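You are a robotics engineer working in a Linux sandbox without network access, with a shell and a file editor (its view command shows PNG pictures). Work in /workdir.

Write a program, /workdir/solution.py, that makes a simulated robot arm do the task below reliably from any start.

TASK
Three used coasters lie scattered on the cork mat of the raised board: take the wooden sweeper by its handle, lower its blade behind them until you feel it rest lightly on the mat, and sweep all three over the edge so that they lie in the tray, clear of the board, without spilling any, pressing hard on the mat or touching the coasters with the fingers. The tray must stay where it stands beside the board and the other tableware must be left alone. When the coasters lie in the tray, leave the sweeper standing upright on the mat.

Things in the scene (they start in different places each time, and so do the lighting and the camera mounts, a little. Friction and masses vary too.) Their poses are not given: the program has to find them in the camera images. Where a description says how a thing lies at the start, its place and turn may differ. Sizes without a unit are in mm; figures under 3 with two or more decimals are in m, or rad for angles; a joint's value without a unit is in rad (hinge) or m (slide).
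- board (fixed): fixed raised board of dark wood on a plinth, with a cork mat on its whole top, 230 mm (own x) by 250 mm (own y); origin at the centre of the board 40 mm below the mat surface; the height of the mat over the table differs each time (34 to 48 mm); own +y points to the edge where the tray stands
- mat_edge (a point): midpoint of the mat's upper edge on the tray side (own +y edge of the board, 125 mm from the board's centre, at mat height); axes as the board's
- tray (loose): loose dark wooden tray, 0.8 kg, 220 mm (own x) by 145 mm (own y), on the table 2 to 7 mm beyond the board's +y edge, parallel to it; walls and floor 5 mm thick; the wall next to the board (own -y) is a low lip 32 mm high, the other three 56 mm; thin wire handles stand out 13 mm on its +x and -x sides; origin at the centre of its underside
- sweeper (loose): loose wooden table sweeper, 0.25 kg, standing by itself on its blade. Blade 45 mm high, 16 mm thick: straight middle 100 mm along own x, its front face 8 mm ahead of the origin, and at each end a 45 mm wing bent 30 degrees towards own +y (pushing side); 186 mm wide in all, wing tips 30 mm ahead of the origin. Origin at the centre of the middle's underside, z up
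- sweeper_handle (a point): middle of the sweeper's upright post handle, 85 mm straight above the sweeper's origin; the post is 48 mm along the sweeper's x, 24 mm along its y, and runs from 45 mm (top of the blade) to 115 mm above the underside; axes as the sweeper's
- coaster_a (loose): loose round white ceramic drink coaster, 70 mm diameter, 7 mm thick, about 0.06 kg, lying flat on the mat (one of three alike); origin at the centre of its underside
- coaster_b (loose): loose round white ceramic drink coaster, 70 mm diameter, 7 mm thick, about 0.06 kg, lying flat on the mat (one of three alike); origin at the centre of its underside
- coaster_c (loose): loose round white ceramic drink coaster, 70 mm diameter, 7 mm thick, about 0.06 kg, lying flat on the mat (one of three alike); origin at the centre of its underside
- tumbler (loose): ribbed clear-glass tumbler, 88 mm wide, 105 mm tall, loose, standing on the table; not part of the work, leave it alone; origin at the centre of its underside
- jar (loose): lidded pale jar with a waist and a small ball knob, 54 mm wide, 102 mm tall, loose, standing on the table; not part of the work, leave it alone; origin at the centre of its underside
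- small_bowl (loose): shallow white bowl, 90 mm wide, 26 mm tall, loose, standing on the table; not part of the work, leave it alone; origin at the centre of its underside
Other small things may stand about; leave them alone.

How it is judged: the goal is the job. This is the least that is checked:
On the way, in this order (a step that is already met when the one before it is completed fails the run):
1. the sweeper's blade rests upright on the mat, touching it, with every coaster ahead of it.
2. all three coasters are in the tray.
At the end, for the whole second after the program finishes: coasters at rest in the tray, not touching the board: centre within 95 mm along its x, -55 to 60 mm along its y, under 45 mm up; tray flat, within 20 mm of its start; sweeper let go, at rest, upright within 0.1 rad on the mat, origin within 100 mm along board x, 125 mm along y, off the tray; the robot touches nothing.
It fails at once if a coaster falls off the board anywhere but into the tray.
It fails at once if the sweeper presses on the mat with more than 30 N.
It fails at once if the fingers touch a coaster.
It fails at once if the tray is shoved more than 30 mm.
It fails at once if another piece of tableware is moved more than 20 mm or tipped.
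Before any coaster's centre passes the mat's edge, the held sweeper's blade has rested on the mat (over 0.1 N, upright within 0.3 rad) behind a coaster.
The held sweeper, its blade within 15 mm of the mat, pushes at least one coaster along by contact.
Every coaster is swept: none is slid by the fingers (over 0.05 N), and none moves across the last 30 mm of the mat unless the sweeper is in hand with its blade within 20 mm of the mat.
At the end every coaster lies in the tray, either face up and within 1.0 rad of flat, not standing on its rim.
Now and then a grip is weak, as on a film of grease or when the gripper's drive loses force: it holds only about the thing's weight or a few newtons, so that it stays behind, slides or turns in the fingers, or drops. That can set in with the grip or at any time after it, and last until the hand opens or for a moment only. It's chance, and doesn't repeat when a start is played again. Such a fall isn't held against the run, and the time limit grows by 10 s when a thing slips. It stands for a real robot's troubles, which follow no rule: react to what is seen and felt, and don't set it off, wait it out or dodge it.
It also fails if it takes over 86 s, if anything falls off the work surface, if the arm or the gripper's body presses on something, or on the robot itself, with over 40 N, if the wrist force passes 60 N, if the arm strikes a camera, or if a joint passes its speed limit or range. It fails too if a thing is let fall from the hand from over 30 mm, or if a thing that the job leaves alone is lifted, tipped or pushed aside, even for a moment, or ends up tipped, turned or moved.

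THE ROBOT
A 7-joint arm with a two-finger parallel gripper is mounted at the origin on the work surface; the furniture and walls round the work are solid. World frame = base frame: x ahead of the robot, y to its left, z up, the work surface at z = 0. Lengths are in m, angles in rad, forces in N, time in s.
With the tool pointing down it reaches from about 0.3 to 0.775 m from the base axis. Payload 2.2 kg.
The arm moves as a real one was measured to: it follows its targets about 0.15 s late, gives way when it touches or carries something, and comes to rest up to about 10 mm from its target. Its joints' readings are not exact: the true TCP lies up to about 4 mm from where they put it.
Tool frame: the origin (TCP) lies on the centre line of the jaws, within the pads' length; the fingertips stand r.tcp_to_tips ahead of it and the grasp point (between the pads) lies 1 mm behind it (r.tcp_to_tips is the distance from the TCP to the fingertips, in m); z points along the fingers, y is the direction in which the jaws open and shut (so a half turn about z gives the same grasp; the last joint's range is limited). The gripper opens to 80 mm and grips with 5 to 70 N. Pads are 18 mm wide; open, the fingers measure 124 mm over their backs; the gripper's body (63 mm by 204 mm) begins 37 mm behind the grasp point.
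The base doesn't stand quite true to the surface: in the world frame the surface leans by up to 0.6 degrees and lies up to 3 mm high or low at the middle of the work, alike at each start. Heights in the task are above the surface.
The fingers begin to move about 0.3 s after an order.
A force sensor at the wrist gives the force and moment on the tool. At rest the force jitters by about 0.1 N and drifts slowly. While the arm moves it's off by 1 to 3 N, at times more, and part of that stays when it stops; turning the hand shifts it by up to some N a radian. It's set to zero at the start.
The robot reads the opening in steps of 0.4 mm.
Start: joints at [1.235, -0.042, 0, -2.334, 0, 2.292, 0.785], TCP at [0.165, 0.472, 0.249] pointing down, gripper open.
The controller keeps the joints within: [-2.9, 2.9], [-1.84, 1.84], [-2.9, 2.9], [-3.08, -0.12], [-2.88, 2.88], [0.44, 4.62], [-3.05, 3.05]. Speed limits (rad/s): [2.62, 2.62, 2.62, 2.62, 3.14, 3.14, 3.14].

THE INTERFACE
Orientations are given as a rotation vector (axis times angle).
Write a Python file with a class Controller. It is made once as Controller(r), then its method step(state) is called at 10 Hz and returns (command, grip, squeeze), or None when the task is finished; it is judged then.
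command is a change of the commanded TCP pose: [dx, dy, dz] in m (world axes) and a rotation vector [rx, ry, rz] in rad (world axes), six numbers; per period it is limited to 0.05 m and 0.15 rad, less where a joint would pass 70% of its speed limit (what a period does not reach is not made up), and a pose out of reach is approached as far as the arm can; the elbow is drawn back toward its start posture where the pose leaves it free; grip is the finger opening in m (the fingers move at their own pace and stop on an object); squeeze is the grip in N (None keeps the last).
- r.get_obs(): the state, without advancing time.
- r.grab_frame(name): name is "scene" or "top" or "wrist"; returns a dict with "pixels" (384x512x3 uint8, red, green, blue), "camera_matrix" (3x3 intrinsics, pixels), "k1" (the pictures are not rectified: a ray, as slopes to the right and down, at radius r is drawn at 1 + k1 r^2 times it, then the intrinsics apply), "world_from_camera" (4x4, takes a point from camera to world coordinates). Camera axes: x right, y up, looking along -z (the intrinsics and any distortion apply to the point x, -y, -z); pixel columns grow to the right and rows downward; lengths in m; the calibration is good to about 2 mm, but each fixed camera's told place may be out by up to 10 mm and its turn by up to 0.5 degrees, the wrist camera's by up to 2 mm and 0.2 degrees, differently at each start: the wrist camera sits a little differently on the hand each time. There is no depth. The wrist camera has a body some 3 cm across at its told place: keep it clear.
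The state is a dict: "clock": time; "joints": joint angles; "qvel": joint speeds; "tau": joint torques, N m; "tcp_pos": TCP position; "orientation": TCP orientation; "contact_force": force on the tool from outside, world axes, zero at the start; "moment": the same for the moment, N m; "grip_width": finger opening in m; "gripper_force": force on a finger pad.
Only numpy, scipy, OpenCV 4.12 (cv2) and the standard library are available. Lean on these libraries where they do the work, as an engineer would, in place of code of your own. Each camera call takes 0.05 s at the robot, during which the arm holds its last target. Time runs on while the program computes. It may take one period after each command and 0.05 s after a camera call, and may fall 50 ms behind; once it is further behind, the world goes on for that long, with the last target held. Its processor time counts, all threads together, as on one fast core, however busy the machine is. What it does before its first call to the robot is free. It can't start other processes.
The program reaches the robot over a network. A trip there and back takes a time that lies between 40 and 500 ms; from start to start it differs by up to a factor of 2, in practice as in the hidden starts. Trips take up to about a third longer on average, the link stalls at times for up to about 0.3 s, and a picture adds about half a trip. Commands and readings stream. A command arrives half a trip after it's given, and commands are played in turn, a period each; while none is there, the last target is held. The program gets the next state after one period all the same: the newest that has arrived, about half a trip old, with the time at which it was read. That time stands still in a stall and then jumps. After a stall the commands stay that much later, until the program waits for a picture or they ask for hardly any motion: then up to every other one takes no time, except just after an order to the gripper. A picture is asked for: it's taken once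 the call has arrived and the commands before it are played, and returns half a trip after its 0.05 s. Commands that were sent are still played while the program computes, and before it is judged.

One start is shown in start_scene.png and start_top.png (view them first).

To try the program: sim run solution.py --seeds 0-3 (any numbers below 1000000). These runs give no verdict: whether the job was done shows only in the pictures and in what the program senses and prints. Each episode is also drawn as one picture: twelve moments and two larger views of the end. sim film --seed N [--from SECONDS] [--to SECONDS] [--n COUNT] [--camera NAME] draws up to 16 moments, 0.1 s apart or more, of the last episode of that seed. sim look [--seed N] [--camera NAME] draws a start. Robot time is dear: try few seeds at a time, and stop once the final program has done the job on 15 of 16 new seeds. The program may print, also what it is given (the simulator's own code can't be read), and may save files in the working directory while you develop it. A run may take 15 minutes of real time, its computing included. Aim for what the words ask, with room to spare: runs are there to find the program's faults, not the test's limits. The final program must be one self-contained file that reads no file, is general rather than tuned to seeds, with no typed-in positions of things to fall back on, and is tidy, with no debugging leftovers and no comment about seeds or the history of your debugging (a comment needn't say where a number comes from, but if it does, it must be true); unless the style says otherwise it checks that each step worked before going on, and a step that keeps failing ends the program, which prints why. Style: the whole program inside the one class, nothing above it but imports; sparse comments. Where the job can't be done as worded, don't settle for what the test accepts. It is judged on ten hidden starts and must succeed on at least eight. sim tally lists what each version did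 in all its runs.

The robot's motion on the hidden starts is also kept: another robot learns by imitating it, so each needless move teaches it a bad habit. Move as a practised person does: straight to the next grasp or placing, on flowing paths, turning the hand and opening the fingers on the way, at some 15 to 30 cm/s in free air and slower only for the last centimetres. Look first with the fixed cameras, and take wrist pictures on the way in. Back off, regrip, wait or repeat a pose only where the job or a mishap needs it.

View /workdir/start_scene.png

View /workdir/start_top.png

```bash
cd /workdir; ls -la; sim --help; sim run --help; sim look --help; sim film --help; nproc; python3 -c "import cv2,scipy,numpy;print(cv2.__version__,scipy.__version__,numpy.__version__)"
```

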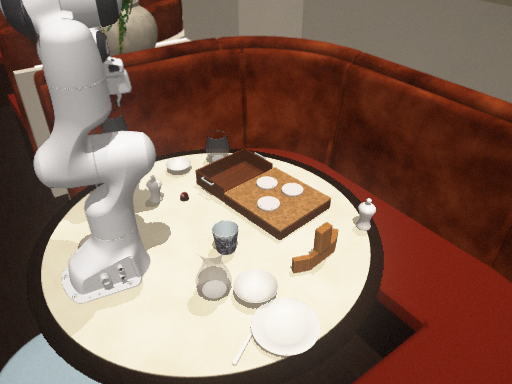

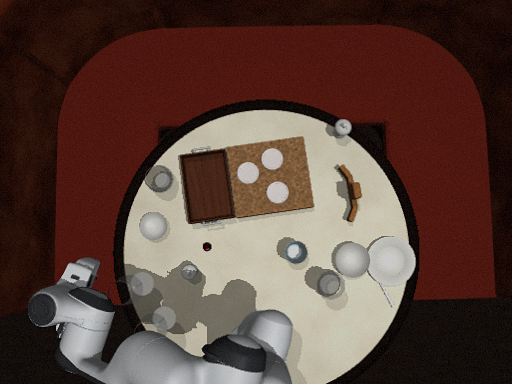

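```text
total 652
drwxr-xr-x  3 agent agent   4096 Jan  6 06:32 .
drwxr-xr-x 23 root  root    4096 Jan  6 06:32 ..
drwxr-xr-x  2 agent agent   4096 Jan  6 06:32 pics
-rw-r--r--  1 agent agent 309962 Jan  1  1970 start_scene.png
-rw-r--r--  1 agent agent 343823 Jan  1  1970 start_top.png
usage: sim [-h] {run,look,film,tally} ...

positional arguments:
  {run,look,film,tally}

options:
  -h, --help            show this help message and exit
usage: sim run [-h] [--seeds SEEDS] [--film] program

positional arguments:
  program

options:
  -h, --help     show this help message and exit
  --seeds SEEDS
  --film
usage: sim look [-h] [--seed SEED] [--camera CAMERA]

options:
  -h, --help       show this help message and exit
  --seed SEED
  --camera CAMERA
usage: sim film [-h] [--seed SEED] [--from START] [--to STOP] [--n N]
                [--camera CAMERA]

options:
  -h, --help       show this help message and exit
  --seed SEED
  --from START
  --to STOP
  --n N
  --camera CAMERA
4
4.12.0 1.16.1 2.3.5
```

```bash
cd /workdir; for s in 0 1 2; do sim look --seed $s; done; sim look --seed 1 --camera wrist;  ls -la pics; sim tally
```

```text
picture: /workdir/pics/look_1.png
picture: /workdir/pics/look_2.png
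picture: /workdir/pics/look_3.png
picture: /workdir/pics/look_4.png
total 1140
drwxr-xr-x 2 agent agent   4096 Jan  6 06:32 .
drwxr-xr-x 3 agent agent   4096 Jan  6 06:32 ..
-rw-r--r-- 1 agent agent 305753 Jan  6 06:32 look_1.png
-rw-r--r-- 1 agent agent 313916 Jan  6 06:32 look_2.png
-rw-r--r-- 1 agent agent 319556 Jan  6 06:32 look_3.png
-rw-r--r-- 1 agent agent 209095 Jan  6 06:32 look_4.png
no runs yet
```

```bash
cd /workdir; for s in 0 1 2 3 4 5 6 7 8 9 10 11; do sim look --seed $s --camera top; done >/dev/null; python3 -c "
import cv2,numpy as np
im=[cv2.imread(f'pics/look_{i}.png') for i in range(5,17)]
print(im[0].shape)
cv2.imwrite('m.png',np.vstack([np.hstack(im[i*3:i*3+3]) for i in range(4)]))
im=[cv2.imread(f'pics/look_{i}.png') for i in range(1,5)]
cv2.imwrite('m2.png',np.vstack([np.hstack(im[i*2:i*2+2]) for i in range(2)]))
"
```

View /workdir/m.png

View /workdir/m2.png

```text
(384, 512, 3)
```

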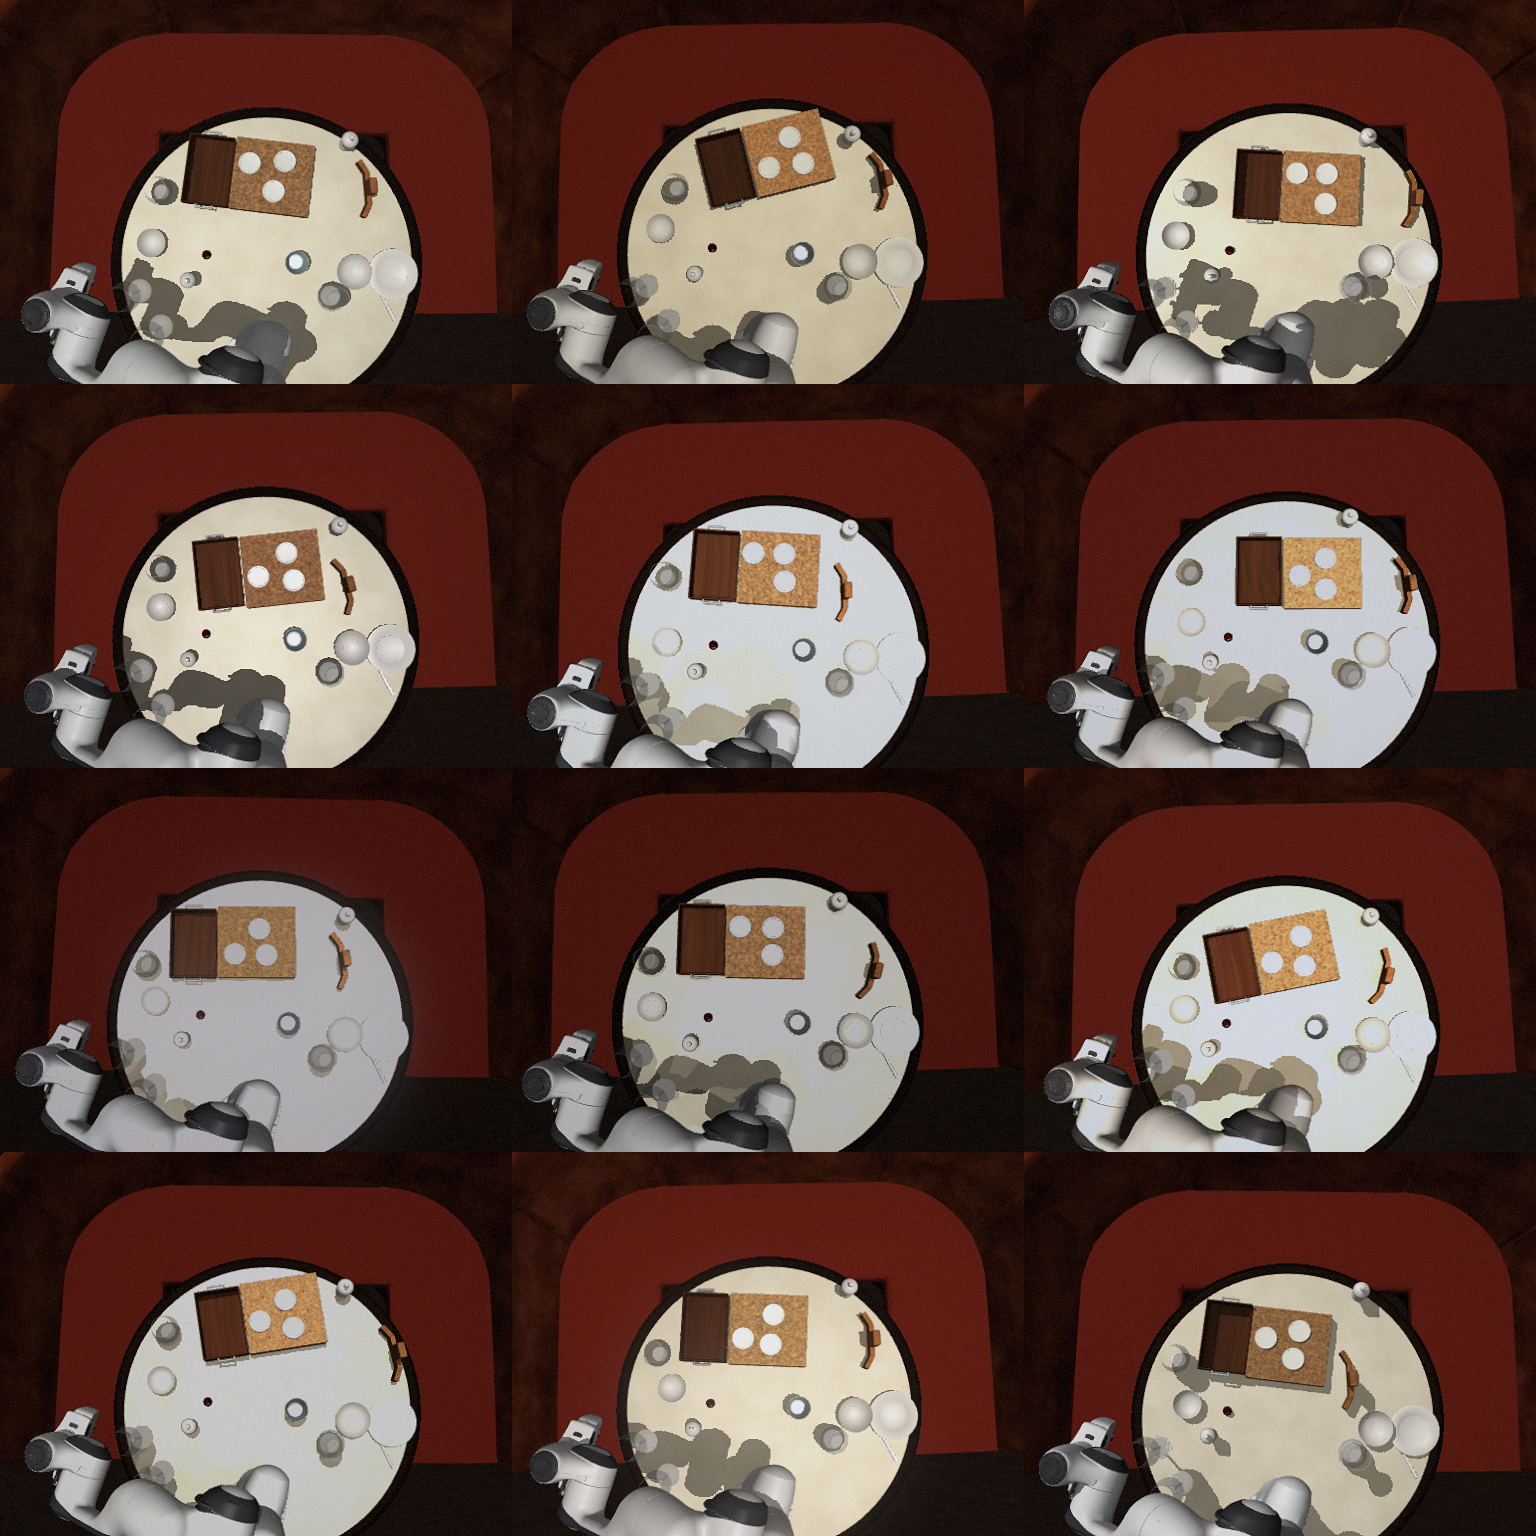

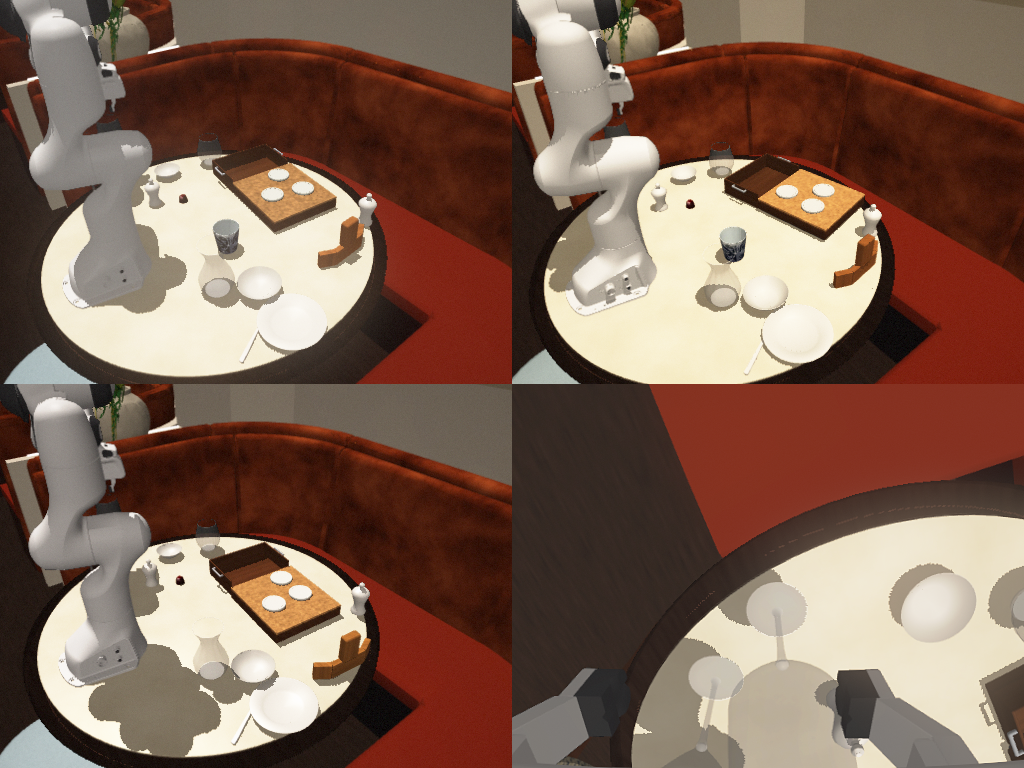

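```bash
cd /workdir; mkdir -p data dev; cat > dev/cap.py <<'E'
import numpy as np, pickle, time, os
class Controller:
    def __init__(s,r):
        s.r=r
        print([a for a in dir(r) if not a.startswith('_')], r.tcp_to_tips)
    def step(s,st):
        d={n:s.r.grab_frame(n) for n in ('top','scene','wrist')}
        d['st']=st
        n=len([f for f in os.listdir('/workdir/data') if f.startswith('cap')])
        pickle.dump(d,open(f'/workdir/data/cap{n}_{os.getpid()}.pkl','wb'))
        np.set_printoptions(precision=4,suppress=True)
        print(st, s.r.get_obs()['clock'])
        for k in ('top','scene','wrist'): print(k,{a:b for a,b in d[k].items() if a!='pixels'})
        return None
E
time sim run dev/cap.py --seeds 1; ls data
```

```text
seed 1: ran (1.73 s)
  peaks (forces smoothed over 0.04 s; joint_speed as a share of its limit): {'wrist_N': 0.03, 'joint_speed': 0.0}
  printed:
    ['Unreachable', 'get_obs', 'grab_frame', 'tcp_to_tips'] 0.008
    {'clock': 0.0, 'joints': array([ 1.2349, -0.0426,  0.0001, -2.3374,  0.    ,  2.2923,  0.7854]), 'qvel': array([-0.0028, -0.0002,  0.0034,  0.003 ,  0.0019,  0.0026,  0.0015]), 'tau': array([ -0.2052, -26.9845,  -0.2447,  21.3668,   0.4794,   2.4656,
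             0.0409]), 'tcp_pos': array([0.1644, 0.4709, 0.2483]), 'orientation': array([ 2.5603,  1.8182, -0.0032]), 'contact_force': array([0., 0., 0.]), 'moment': array([ 0.0024, -0.0054,  0.0016]), 'gripper_force': 0.0, 'grip_width': 0.080514} 0.4083
    top {'camera_matrix': array([[489.9252,   0.    , 260.1153],
           [  0.    , 489.9252, 188.7323],
           [  0.    ,   0.    ,   1.    ]]), 'k1': -0.06285220234374458, 'world_from_camera': array([[-0.0191,  0.9968, -0.0774,  0.3301],
           [-0.9998, -0.0191,  0.0004, -0.0094],
           [-0.0011,  0.0774,  0.997 ,  1.5584],
           [ 0.    ,  0.    ,  0.    ,  1.    ]])}
    scene {'camera_matrix': array([[434.0764,   0.    , 264.5206],
           [  0.    , 434.0764, 187.6421],
           [  0.    ,   0.    ,   1.    ]]), 'k1': -0.018601197461914867, 'world_from_camera': array([[ 0.784 ,  0.3483, -0.5139, -0.1947],
           [-0.6207,  0.4259, -0.6583, -0.8836],
           [-0.0104,  0.835 ,  0.5501,  0.807 ],
           [ 0.    ,  0.    ,  0.    ,  1.    ]])}
    wrist {'camera_matrix': array([[298.0915,   0.    , 253.2754],
           [  0.    , 298.0915, 195.5679],
           [  0.    ,   0.    ,   1.    ]]), 'k1': -0.05907729628582421, 'world_from_camera': array([[ 0.9444,  0.3082,  0.1149,  0.2015],
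           [-0.3289,  0.8845,  0.3309,  0.5396],
           [ 0.0003, -0.3502,  0.9367,  0.333 ],
           [ 0.    ,  0.    ,  0.    ,  1.    ]])}
1 run
cap0_1067.pkl

real	0m3.459s
user	0m0.028s
sys	0m0.009s
```

```bash
cd /workdir; mkdir -p looks; for s in $(seq 0 47); do f=$(sim look --seed $s --camera top | cut -d' ' -f2); mv $f looks/top$s.png; done; python3 -c "
import cv2,numpy as np
im=[cv2.resize(cv2.imread(f'looks/top{i}.png')[95:245,160:420],None,fx=1.5,fy=1.5,interpolation=cv2.INTER_CUBIC) for i in range(12,48)]
cv2.imwrite('m.png',np.vstack([np.hstack(im[i*4:i*4+4]) for i in range(9)]))
im=[cv2.resize(cv2.imread(f'looks/top{i}.png')[95:245,220:420],None,fx=4,fy=4,interpolation=cv2.INTER_CUBIC) for i in (1,6,9,11)]
cv2.imwrite('m2.png',np.vstack([np.hstack(im[i*2:i*2+2]) for i in range(2)]))
"
```

View /workdir/m.png

View /workdir/m2.png

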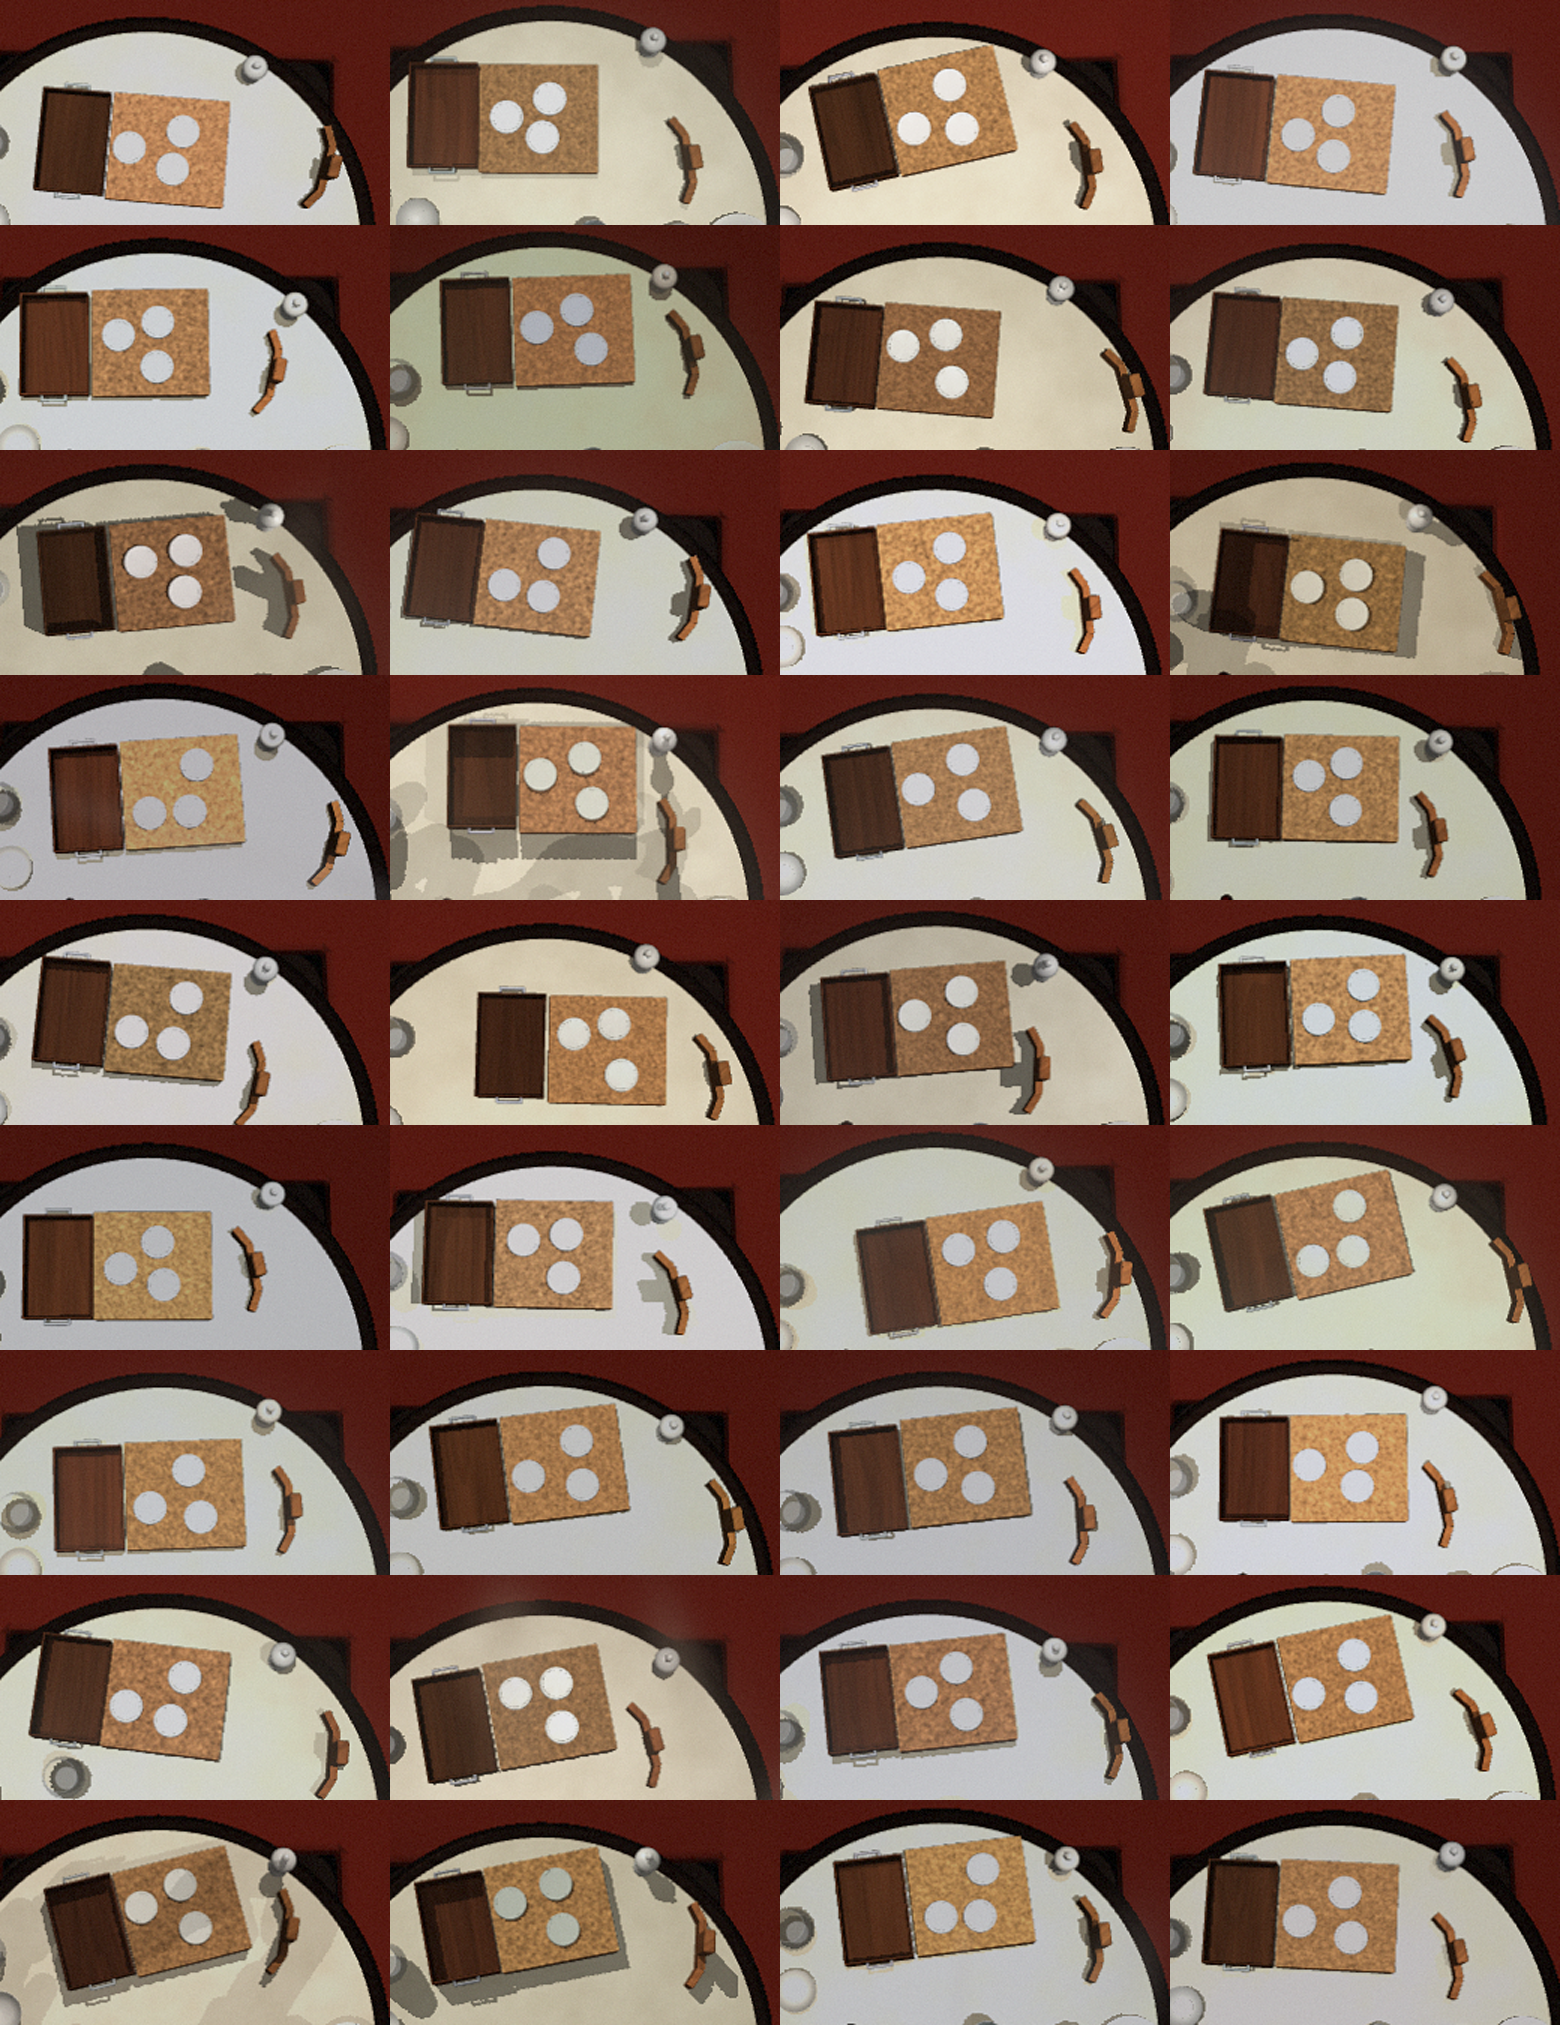

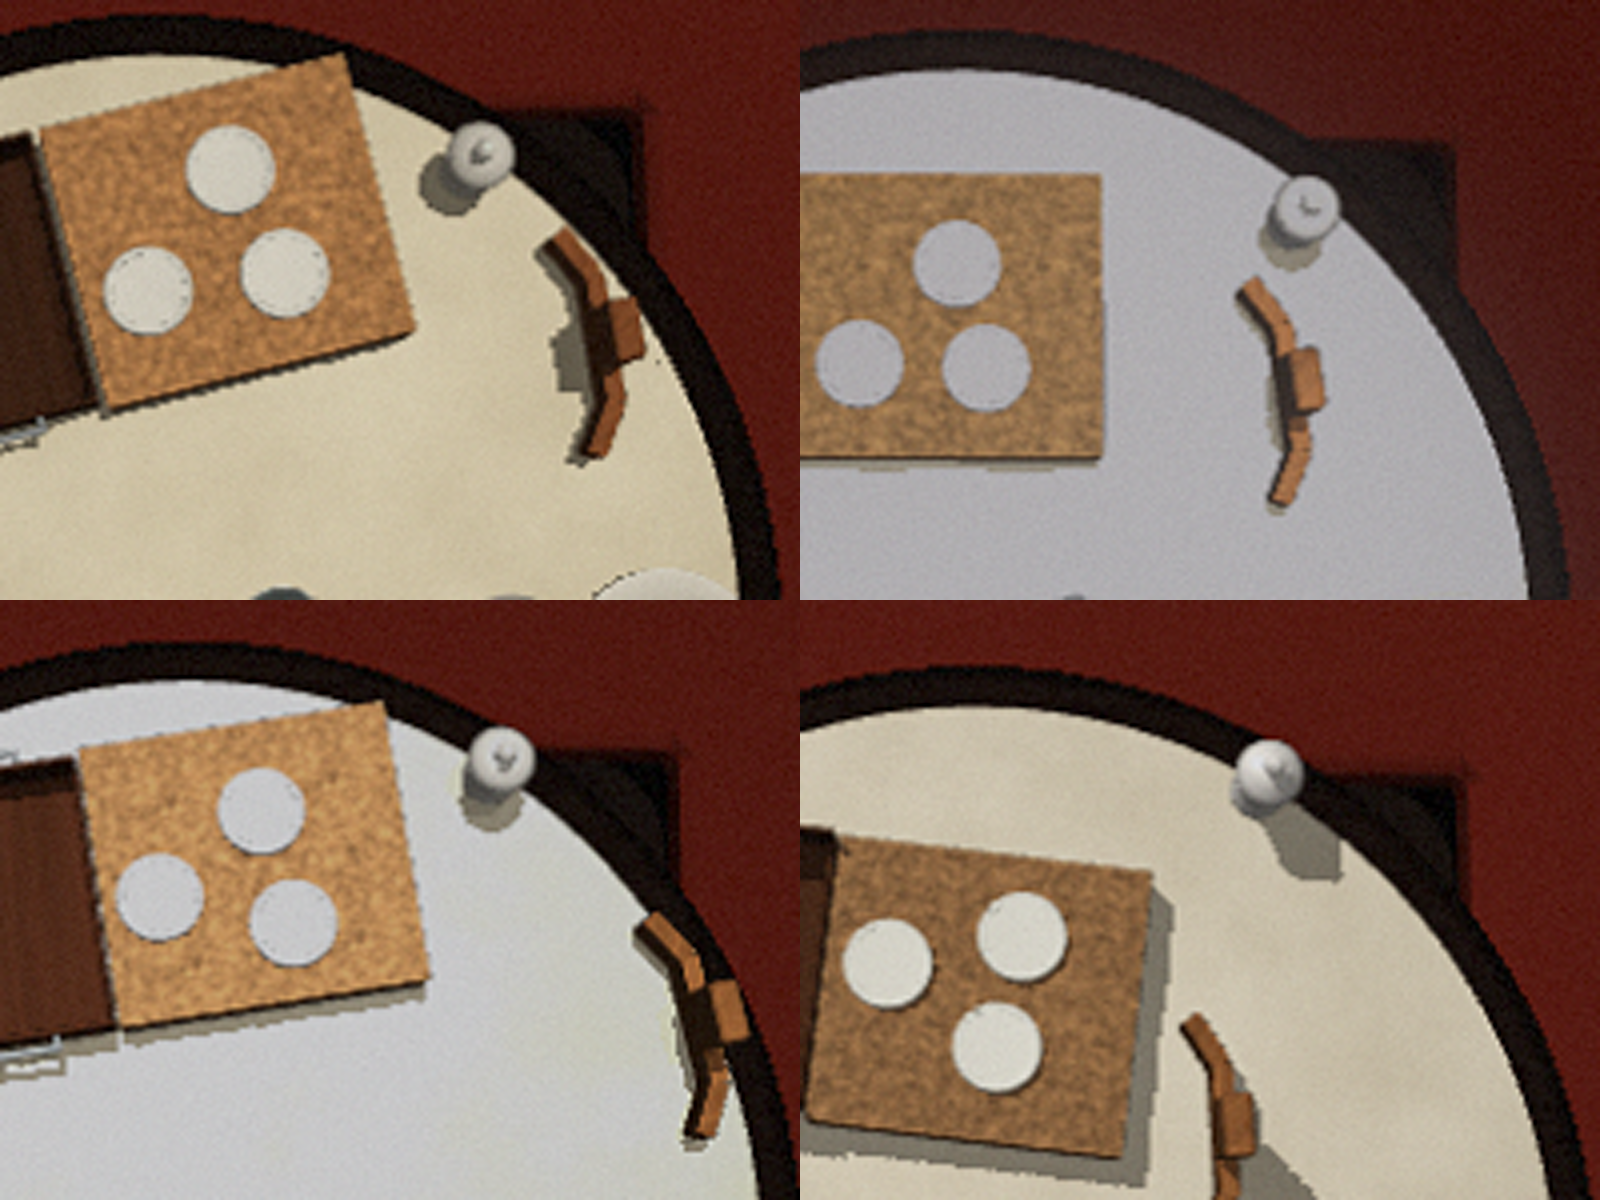

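```bash
cd /workdir; python3 -c "
import cv2,numpy as np
out=[]
for i in range(48):
    im=cv2.imread(f'looks/top{i}.png')[95:245,160:420]
    b=cv2.GaussianBlur(im,(0,0),0.7).astype(np.float32)
    B,G,R=cv2.split(b)
    m=(R-B>0.42*R)&(G-B>0.2*(R-B))&(R>1.12*G)&(G>35)
    o=im.copy(); o[m]=(0,255,0); o[m&(G>62)]=(255,0,0)
    out.append(o)
cv2.imwrite('m.png',np.vstack([np.hstack(out[i*6:i*6+6]) for i in range(8)]))
"
```

View /workdir/m.png

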